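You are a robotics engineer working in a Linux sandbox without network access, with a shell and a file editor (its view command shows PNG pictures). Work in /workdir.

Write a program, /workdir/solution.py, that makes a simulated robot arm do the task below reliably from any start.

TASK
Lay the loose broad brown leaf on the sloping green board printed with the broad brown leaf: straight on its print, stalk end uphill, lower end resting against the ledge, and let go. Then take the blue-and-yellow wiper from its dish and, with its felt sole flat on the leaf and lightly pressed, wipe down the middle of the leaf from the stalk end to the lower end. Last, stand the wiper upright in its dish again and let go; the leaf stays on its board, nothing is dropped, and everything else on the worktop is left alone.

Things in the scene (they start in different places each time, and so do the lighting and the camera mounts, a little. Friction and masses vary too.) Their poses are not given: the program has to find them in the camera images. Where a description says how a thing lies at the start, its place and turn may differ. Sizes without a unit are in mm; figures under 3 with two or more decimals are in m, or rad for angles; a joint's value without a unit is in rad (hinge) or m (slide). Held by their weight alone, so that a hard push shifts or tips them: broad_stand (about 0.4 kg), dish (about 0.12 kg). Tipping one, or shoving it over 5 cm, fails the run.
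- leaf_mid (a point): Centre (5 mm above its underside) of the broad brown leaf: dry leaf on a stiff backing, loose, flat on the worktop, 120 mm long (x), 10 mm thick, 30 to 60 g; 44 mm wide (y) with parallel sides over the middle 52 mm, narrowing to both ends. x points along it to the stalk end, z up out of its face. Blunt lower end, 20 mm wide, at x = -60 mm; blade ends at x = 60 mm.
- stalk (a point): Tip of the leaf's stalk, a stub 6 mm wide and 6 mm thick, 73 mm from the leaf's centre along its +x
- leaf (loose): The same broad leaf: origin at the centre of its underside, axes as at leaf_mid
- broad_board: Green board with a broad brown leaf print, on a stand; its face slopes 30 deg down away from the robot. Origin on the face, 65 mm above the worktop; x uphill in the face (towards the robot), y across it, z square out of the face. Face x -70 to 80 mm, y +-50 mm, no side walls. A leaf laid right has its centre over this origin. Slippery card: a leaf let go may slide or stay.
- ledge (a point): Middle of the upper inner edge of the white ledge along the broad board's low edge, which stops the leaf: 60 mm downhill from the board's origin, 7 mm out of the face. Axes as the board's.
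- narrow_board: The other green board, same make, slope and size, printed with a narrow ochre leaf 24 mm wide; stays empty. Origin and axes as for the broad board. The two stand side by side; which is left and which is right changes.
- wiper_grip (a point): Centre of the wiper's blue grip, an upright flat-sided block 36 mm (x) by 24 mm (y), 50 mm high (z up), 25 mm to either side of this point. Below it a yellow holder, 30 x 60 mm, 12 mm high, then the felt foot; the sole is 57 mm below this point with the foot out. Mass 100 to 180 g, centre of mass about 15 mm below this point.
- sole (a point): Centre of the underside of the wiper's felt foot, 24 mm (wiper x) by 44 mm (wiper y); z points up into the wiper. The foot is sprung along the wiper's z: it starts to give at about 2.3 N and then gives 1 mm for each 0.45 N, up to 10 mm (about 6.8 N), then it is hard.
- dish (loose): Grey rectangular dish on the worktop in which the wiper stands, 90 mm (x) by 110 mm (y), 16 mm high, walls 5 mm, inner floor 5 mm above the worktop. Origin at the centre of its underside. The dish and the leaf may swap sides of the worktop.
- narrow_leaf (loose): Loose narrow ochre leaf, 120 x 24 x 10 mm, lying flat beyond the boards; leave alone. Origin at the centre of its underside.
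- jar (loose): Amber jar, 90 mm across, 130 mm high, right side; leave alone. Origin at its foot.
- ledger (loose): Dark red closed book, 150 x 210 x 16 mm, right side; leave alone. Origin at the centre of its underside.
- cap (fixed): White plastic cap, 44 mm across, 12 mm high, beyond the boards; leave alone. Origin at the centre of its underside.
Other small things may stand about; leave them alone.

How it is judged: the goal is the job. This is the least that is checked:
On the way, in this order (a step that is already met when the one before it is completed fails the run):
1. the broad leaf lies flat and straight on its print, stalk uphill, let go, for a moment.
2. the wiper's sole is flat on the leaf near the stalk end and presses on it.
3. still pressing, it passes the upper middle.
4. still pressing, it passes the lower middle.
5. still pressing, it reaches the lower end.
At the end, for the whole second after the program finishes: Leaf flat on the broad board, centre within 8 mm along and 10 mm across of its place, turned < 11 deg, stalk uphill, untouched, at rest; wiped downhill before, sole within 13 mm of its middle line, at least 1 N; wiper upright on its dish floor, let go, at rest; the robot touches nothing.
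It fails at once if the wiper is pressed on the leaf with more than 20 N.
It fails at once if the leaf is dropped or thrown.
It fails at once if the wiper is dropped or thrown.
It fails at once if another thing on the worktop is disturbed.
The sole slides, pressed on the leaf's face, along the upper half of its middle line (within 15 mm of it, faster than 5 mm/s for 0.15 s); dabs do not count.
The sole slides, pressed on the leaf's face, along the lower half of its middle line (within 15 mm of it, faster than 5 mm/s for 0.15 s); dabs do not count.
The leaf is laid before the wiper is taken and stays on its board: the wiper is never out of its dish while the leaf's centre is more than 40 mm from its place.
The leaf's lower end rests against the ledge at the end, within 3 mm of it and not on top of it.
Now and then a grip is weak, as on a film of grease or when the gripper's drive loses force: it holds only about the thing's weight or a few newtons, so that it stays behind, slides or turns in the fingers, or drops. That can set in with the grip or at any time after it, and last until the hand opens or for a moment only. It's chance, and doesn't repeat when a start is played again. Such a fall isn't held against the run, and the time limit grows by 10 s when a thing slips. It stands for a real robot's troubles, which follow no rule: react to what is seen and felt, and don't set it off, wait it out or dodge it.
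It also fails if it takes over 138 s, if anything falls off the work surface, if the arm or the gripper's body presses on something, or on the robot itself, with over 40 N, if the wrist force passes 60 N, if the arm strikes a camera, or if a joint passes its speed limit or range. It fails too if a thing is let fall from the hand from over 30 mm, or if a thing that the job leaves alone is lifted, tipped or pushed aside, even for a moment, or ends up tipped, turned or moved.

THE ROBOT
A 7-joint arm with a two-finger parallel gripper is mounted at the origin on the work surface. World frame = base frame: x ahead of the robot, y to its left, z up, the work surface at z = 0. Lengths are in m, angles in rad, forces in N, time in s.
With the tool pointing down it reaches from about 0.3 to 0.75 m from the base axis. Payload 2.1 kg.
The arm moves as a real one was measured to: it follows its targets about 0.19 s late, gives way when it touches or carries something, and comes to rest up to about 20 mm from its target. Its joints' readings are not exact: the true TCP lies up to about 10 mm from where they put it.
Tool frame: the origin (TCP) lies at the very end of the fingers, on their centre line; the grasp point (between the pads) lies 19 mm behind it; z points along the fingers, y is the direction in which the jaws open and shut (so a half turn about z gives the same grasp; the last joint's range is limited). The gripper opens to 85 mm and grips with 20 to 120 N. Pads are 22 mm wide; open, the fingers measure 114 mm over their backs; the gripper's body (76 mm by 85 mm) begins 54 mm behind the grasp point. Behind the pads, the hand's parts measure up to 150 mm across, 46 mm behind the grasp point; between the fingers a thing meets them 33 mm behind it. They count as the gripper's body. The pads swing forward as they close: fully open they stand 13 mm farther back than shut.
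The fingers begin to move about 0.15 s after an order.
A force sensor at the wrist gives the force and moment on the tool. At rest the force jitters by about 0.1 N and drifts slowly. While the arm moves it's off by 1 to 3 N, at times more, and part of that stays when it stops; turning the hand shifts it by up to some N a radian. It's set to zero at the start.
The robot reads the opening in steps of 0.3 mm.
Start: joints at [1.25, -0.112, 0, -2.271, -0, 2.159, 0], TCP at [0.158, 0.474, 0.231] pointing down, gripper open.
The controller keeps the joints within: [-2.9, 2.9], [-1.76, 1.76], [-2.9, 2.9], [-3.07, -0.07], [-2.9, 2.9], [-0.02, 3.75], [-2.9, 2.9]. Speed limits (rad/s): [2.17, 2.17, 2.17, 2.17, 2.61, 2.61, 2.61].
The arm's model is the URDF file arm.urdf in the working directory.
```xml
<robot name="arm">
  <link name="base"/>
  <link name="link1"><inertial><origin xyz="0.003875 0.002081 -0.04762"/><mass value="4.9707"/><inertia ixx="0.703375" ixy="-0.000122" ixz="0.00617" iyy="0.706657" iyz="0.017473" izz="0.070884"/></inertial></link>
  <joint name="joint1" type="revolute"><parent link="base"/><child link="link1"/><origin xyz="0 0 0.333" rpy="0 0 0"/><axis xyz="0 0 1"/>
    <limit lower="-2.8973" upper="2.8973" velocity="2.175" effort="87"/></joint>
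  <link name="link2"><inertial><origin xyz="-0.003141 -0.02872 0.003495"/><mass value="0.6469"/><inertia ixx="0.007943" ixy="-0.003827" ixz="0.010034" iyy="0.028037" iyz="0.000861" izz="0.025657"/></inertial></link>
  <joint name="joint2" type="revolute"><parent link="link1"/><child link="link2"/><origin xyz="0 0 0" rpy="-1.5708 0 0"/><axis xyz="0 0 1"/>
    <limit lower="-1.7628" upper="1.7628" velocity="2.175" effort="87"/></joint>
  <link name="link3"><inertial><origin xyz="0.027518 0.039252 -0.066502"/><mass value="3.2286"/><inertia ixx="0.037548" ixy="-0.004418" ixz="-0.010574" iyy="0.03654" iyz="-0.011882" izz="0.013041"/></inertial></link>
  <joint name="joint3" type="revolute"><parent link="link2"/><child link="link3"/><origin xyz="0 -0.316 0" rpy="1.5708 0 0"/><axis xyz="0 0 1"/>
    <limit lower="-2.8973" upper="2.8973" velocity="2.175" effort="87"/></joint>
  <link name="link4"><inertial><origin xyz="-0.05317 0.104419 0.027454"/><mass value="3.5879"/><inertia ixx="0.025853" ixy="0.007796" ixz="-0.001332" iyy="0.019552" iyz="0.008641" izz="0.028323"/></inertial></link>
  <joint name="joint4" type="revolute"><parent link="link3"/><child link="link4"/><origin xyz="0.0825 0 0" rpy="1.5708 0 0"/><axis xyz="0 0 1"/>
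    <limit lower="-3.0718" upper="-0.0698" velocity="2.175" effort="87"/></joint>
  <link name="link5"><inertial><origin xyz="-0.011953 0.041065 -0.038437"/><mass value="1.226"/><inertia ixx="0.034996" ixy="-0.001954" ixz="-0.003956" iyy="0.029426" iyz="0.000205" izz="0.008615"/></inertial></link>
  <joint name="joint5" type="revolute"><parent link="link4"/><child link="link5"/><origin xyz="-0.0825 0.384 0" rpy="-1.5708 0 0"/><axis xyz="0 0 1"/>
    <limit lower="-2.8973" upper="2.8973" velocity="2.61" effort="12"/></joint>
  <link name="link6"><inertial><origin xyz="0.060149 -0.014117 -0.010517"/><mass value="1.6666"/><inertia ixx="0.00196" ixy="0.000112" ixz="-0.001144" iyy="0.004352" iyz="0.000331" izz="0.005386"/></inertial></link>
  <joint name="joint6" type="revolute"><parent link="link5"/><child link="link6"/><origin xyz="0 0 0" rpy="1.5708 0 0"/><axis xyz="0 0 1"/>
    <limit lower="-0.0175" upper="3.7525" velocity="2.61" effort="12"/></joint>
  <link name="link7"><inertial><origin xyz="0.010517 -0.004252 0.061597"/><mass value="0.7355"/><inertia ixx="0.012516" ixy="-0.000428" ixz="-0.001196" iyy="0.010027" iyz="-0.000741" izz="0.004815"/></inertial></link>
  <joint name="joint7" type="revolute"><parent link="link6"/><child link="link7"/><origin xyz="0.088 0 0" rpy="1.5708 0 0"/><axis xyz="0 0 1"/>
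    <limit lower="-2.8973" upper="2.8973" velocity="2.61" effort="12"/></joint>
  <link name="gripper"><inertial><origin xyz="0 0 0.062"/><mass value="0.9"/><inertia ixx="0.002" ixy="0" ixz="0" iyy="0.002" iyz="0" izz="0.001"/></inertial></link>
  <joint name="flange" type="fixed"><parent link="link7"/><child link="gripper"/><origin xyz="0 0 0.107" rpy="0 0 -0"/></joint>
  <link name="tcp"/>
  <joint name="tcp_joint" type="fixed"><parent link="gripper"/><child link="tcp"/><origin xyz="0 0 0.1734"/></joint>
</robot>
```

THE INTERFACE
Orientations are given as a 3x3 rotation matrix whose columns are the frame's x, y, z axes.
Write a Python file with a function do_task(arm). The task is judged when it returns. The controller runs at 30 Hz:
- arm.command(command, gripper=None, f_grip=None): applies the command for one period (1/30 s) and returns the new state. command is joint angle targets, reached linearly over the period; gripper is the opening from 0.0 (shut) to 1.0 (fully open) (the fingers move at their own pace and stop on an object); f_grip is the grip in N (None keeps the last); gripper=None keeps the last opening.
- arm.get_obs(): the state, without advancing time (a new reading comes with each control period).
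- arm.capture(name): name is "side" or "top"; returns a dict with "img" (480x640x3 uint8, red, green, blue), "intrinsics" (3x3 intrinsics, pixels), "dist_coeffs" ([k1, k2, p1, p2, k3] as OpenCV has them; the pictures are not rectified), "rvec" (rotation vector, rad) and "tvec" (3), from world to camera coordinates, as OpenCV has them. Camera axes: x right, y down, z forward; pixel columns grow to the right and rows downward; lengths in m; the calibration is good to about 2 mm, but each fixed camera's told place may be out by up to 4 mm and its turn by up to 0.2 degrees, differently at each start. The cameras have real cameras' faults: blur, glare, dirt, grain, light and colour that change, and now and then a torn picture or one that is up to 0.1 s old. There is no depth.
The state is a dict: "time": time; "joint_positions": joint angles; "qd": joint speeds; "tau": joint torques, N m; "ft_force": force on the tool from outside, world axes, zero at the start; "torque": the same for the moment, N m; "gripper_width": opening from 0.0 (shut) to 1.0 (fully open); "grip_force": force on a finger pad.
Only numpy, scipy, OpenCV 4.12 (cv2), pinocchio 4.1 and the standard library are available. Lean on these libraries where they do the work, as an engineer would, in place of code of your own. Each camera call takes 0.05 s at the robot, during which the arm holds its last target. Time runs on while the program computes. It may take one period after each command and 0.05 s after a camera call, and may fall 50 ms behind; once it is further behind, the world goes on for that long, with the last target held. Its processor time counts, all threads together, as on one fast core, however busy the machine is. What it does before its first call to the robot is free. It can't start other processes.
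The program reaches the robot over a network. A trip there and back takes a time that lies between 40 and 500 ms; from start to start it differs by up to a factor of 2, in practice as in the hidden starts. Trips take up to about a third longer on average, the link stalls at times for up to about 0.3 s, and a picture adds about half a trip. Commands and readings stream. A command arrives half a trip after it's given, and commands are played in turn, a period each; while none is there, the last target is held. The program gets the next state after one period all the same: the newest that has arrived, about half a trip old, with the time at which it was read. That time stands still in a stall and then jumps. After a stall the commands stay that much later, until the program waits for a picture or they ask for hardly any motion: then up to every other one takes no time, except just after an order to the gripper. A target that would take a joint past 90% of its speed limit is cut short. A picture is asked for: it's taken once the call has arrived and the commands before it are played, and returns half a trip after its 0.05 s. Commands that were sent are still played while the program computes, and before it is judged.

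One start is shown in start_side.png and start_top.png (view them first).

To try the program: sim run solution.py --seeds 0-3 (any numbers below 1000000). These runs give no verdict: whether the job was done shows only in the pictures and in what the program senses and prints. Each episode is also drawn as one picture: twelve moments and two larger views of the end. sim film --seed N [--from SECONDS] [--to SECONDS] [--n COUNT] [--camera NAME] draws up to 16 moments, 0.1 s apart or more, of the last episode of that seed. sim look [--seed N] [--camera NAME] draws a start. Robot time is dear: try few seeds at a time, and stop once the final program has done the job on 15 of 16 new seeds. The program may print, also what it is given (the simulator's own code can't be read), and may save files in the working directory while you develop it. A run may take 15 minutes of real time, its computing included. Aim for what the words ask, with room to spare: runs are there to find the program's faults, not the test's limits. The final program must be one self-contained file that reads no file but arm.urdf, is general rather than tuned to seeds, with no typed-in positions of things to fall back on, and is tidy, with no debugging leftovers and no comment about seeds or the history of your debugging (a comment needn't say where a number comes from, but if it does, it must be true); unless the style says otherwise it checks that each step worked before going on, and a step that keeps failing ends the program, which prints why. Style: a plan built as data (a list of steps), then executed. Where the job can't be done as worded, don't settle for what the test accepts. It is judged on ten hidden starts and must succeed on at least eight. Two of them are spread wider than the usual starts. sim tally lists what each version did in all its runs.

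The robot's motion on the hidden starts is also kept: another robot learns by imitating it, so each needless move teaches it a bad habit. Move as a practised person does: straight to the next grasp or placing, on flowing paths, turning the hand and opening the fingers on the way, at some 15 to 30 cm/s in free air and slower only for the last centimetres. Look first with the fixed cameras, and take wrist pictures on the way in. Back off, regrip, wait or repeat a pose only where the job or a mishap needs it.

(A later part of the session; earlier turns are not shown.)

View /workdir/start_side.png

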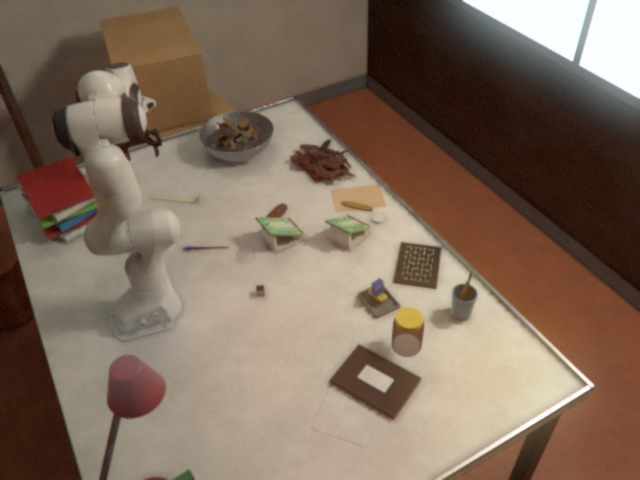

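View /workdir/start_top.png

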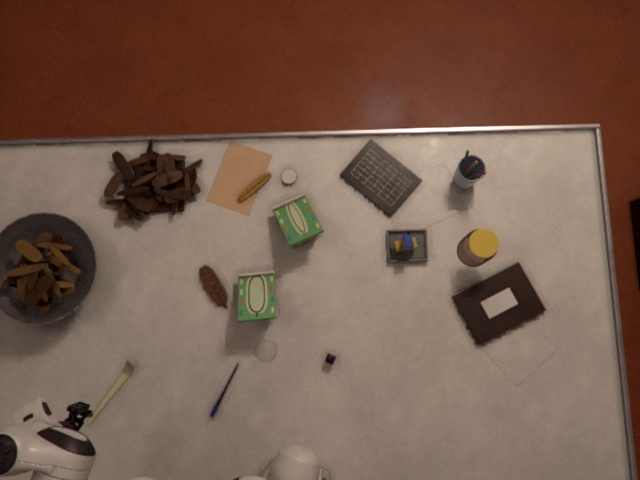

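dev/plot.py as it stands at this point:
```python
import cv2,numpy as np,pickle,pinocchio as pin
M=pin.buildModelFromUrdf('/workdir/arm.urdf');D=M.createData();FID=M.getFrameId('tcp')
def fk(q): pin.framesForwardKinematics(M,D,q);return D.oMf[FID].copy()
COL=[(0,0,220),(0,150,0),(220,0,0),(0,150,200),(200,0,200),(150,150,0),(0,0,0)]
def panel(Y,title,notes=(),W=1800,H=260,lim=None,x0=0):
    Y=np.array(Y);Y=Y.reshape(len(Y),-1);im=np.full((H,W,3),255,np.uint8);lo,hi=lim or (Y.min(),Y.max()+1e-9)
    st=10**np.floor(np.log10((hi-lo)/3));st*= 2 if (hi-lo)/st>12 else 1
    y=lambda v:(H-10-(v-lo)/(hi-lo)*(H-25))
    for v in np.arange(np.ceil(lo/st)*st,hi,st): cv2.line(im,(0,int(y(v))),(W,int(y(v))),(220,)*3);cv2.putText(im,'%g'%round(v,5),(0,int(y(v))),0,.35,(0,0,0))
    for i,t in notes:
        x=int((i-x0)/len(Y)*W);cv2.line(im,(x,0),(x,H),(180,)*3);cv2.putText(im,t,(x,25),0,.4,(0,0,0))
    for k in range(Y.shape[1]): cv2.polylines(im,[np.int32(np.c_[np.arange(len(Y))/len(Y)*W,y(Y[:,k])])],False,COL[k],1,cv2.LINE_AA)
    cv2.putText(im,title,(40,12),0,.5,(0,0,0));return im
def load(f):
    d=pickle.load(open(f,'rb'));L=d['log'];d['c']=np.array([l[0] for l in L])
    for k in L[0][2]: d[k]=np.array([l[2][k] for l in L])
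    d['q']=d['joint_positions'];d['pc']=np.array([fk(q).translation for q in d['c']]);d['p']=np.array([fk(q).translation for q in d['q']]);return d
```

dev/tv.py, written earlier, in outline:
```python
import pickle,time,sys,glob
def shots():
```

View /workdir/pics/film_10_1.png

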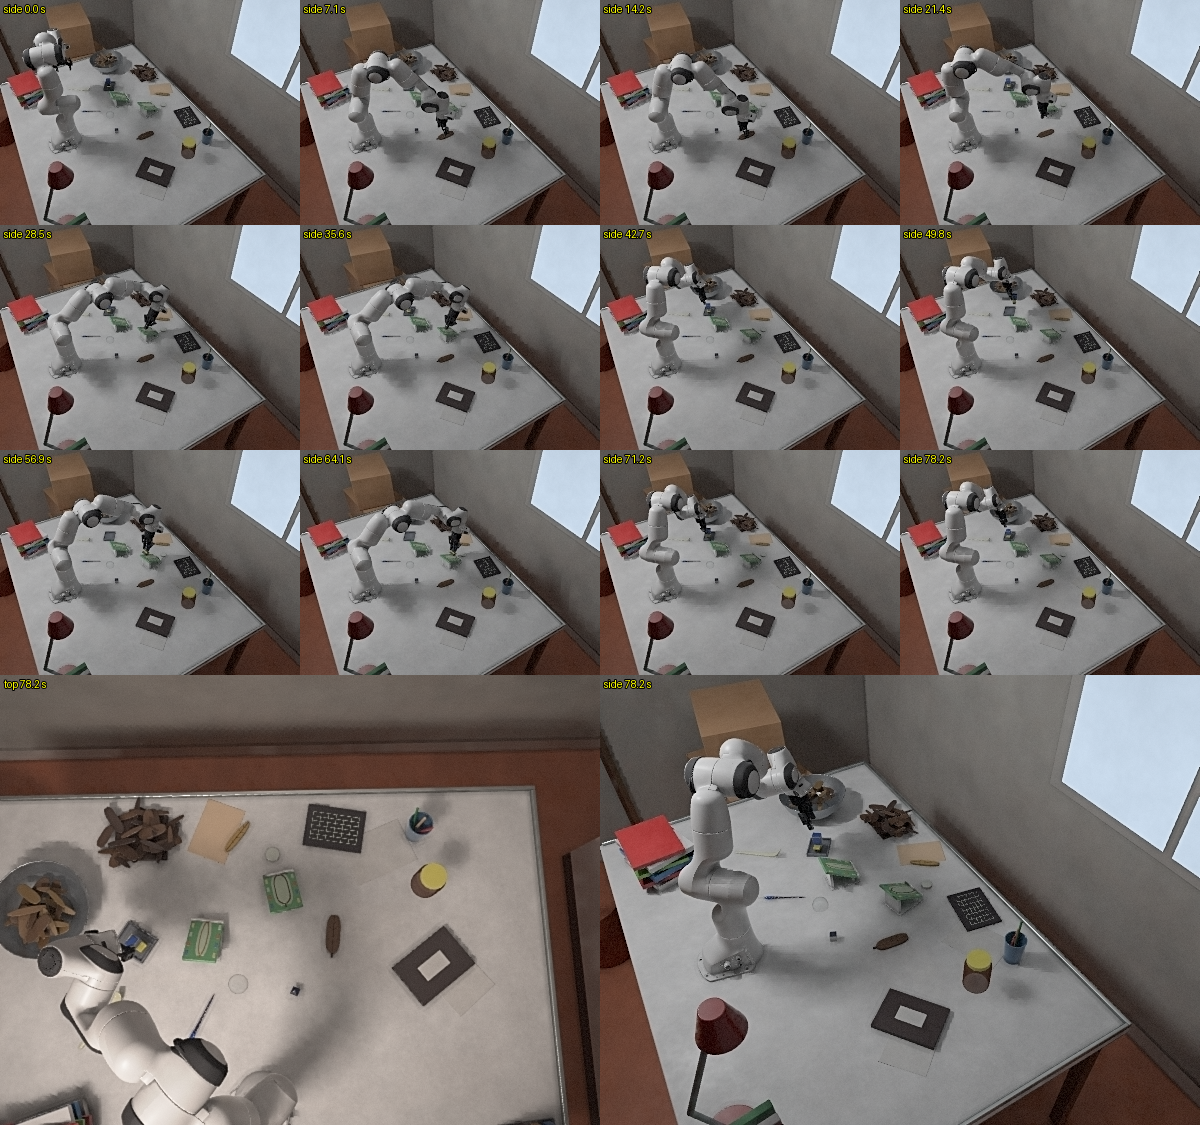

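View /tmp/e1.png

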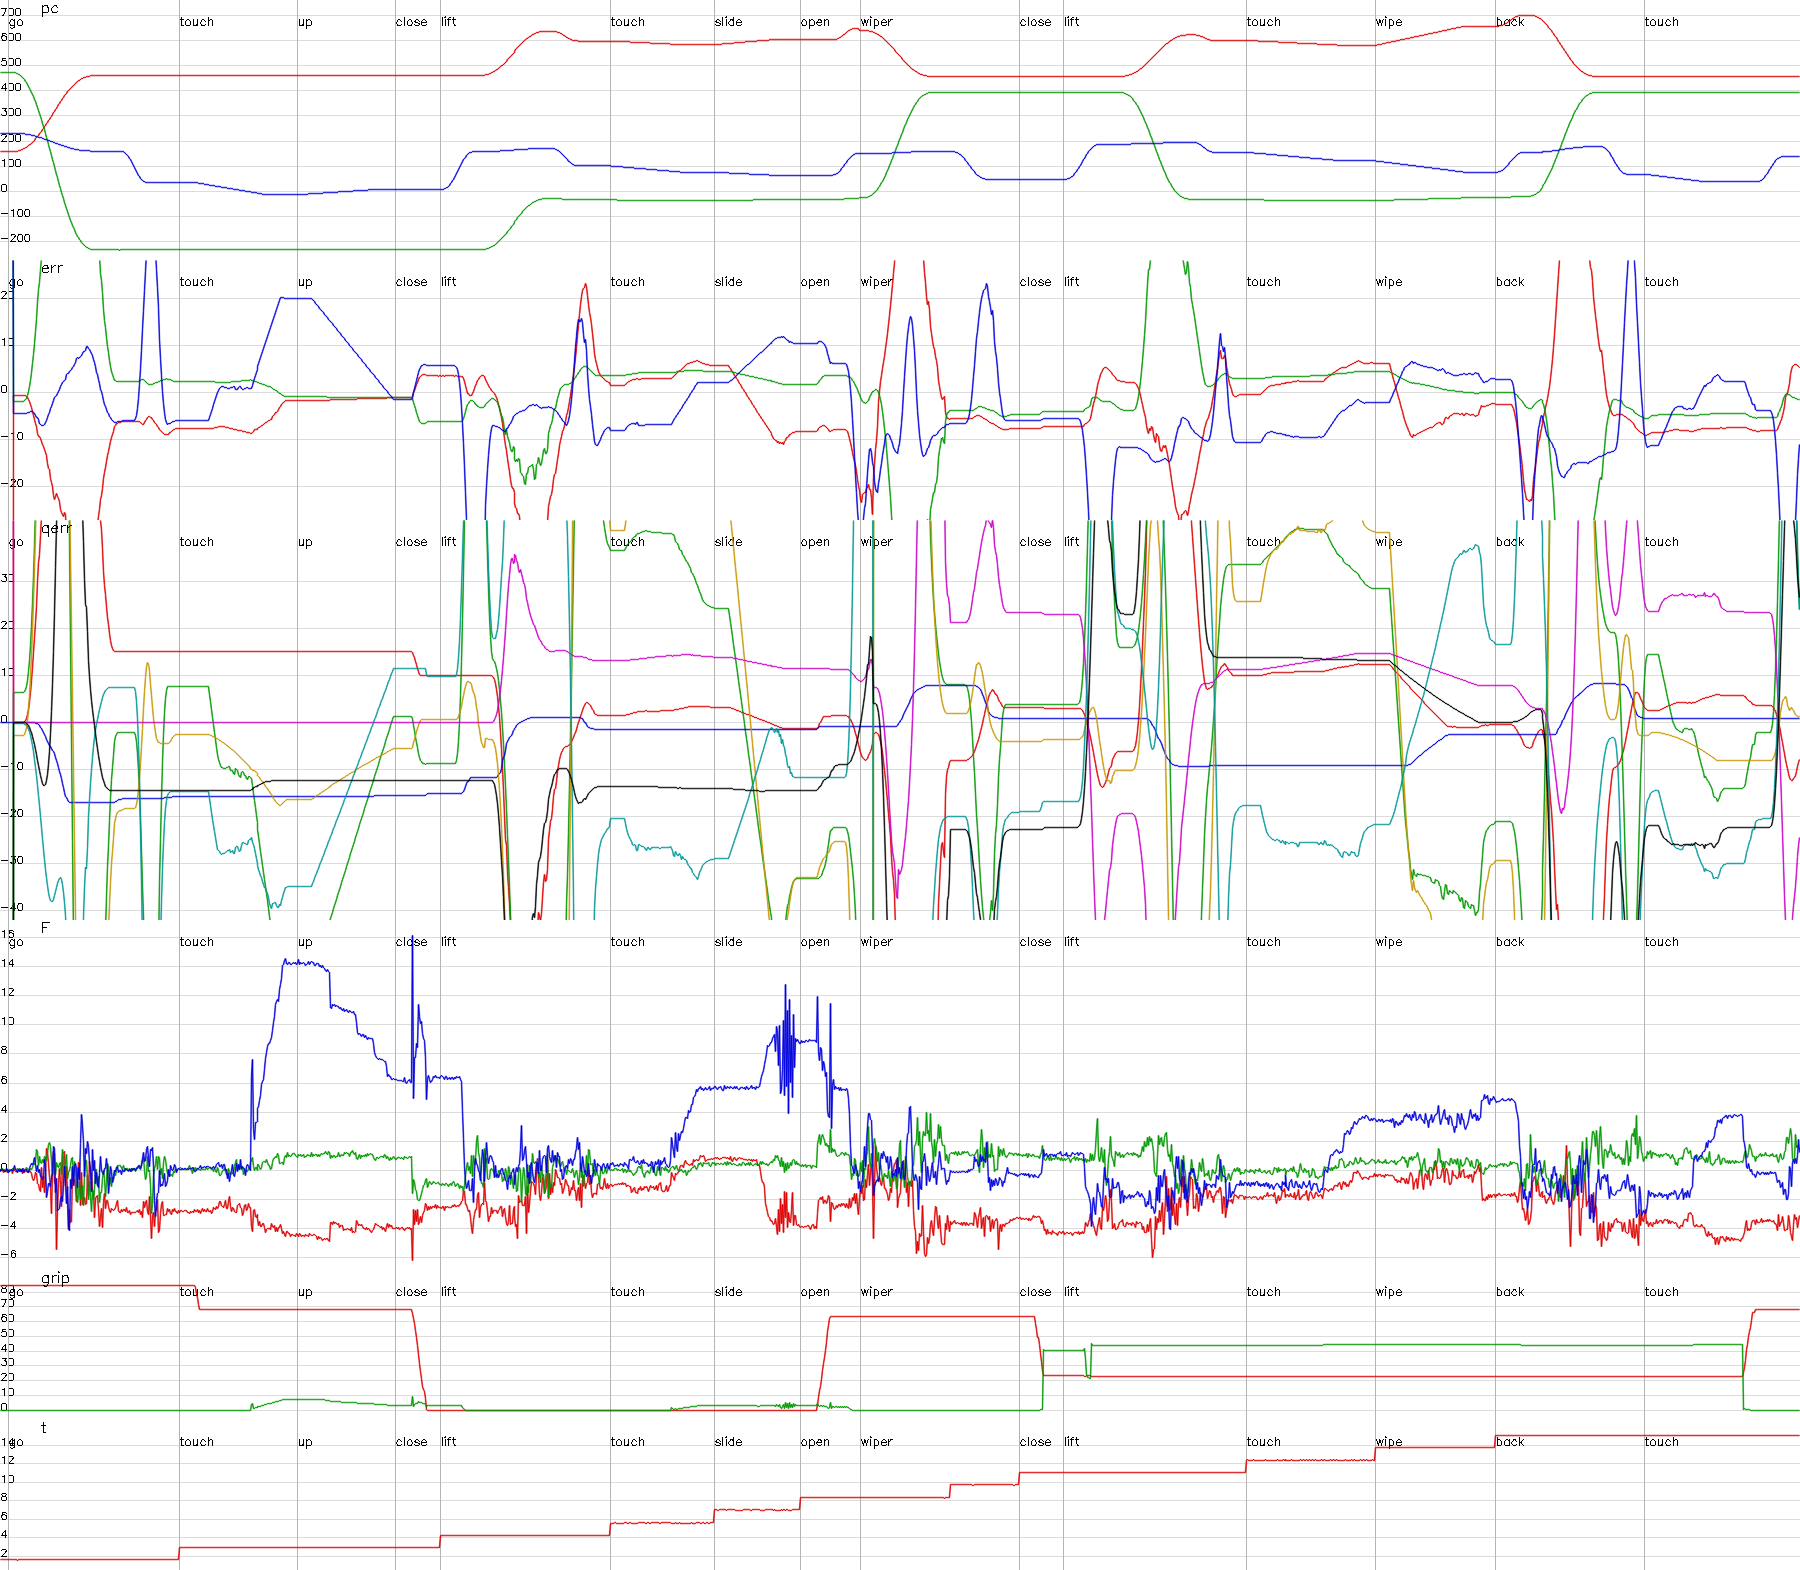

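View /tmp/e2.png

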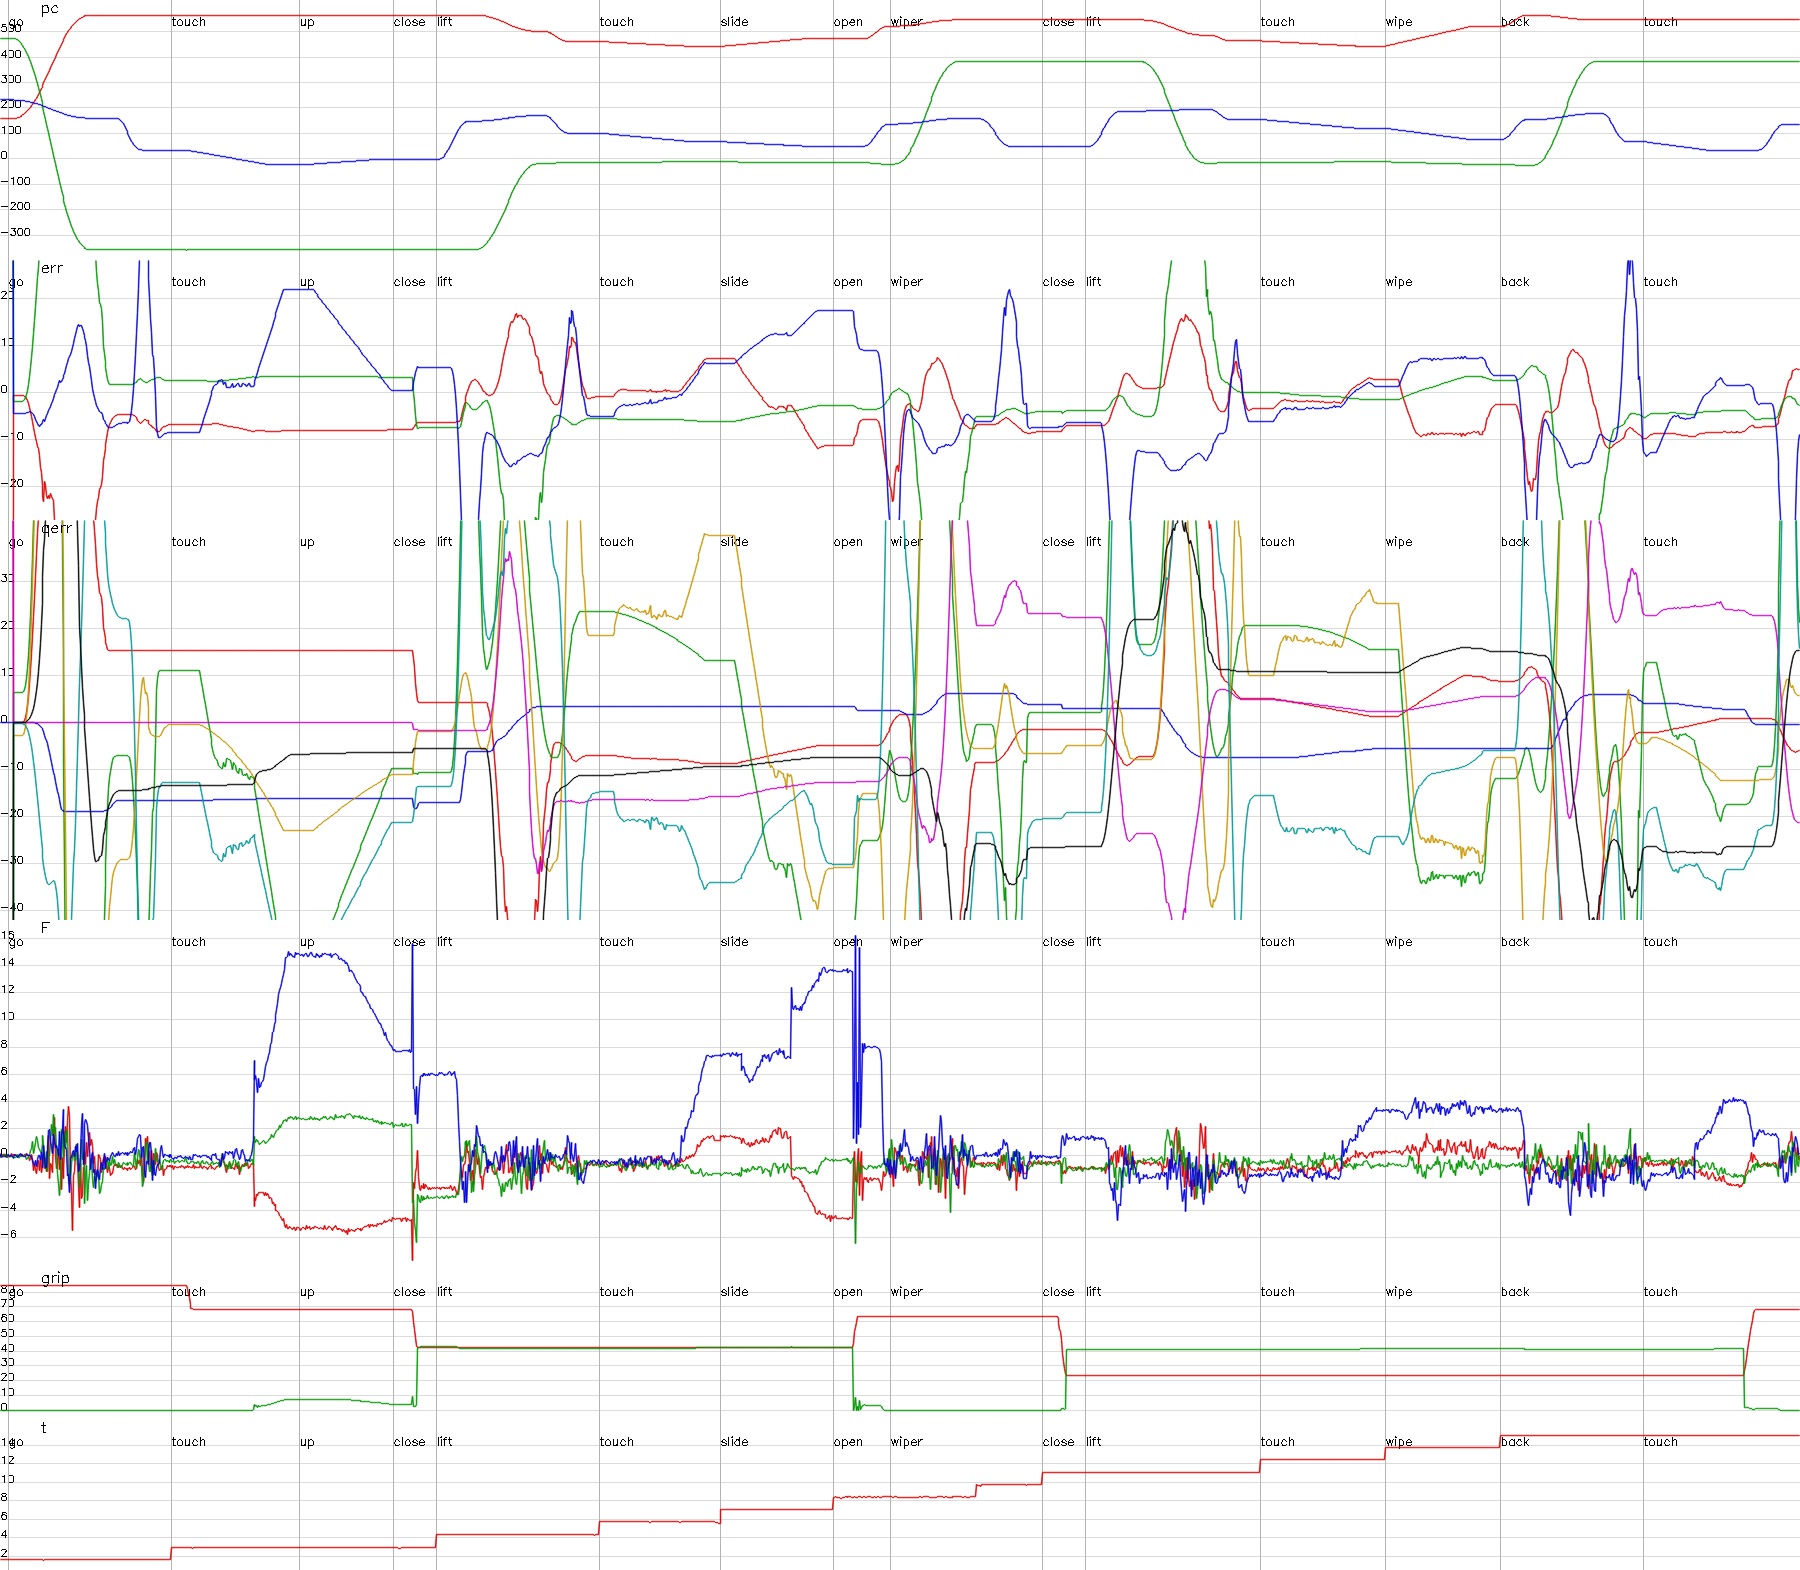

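```bash
cd /workdir; cat > /tmp/b.py <<'E'
import sys;sys.path.insert(0,'dev')
from plot import *
import tv
from tv import View,outline,placed,box,pose
rows=[]
for f in ('e1','e2'):
  d=load(f'data/{f}.pkl')
  for cam in ('top','side'):
    row=[]
    P=[p for p in d['pics'] if p[1]==cam]
    for i,n,s,o in [P[k] for k in (1,2,3,5,7,8)]:
        v=View(s);T=fk(o['joint_positions'])*pose(pitch=np.pi);w=o['gripper_width']*85/2
        c=v.project((T*pose([0,0,.03])).translation[None])[0].astype(int)-37
        im=cv2.resize(s['img'][c[1]:c[1]+75,c[0]:c[0]+75],None,fx=4,fy=4,interpolation=cv2.INTER_CUBIC);im=np.uint8(255*(im/255)**.7)
        outline(im,v,placed([(0,box(-11,11,w,w+7,0,38)),(0,box(-11,11,-w-7,-w,0,38))],T),4,o=c);row.append(im)
    rows.append(np.hstack(row))
cv2.imwrite('/tmp/m.png',np.vstack(rows)[...,::-1])
E
python3 /tmp/b.py
cat > /tmp/c.py <<'E'
import sys;sys.path.insert(0,'dev')
from plot import *
np.set_printoptions(precision=2,suppress=True,linewidth=200)
d=load('data/e2.pkl');g=np.array([pin.computeGeneralizedGravity(M,D,q).copy() for q in d['q']]);n=d['notes']
J=np.array([pin.computeFrameJacobian(M,D,q,FID,pin.LOCAL_WORLD_ALIGNED) for q in d['q']])
r=d['tau']-g
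cv2.imwrite('/tmp/e1.png',np.vstack([panel(r[:,:4],'tau-g',n,H=500),panel(r[:,4:],'tau-g',n,H=400),panel(d['torque'],'tq',n,H=400)]))
E
python3 /tmp/c.py
```

View /tmp/m.png

View /tmp/e1.png

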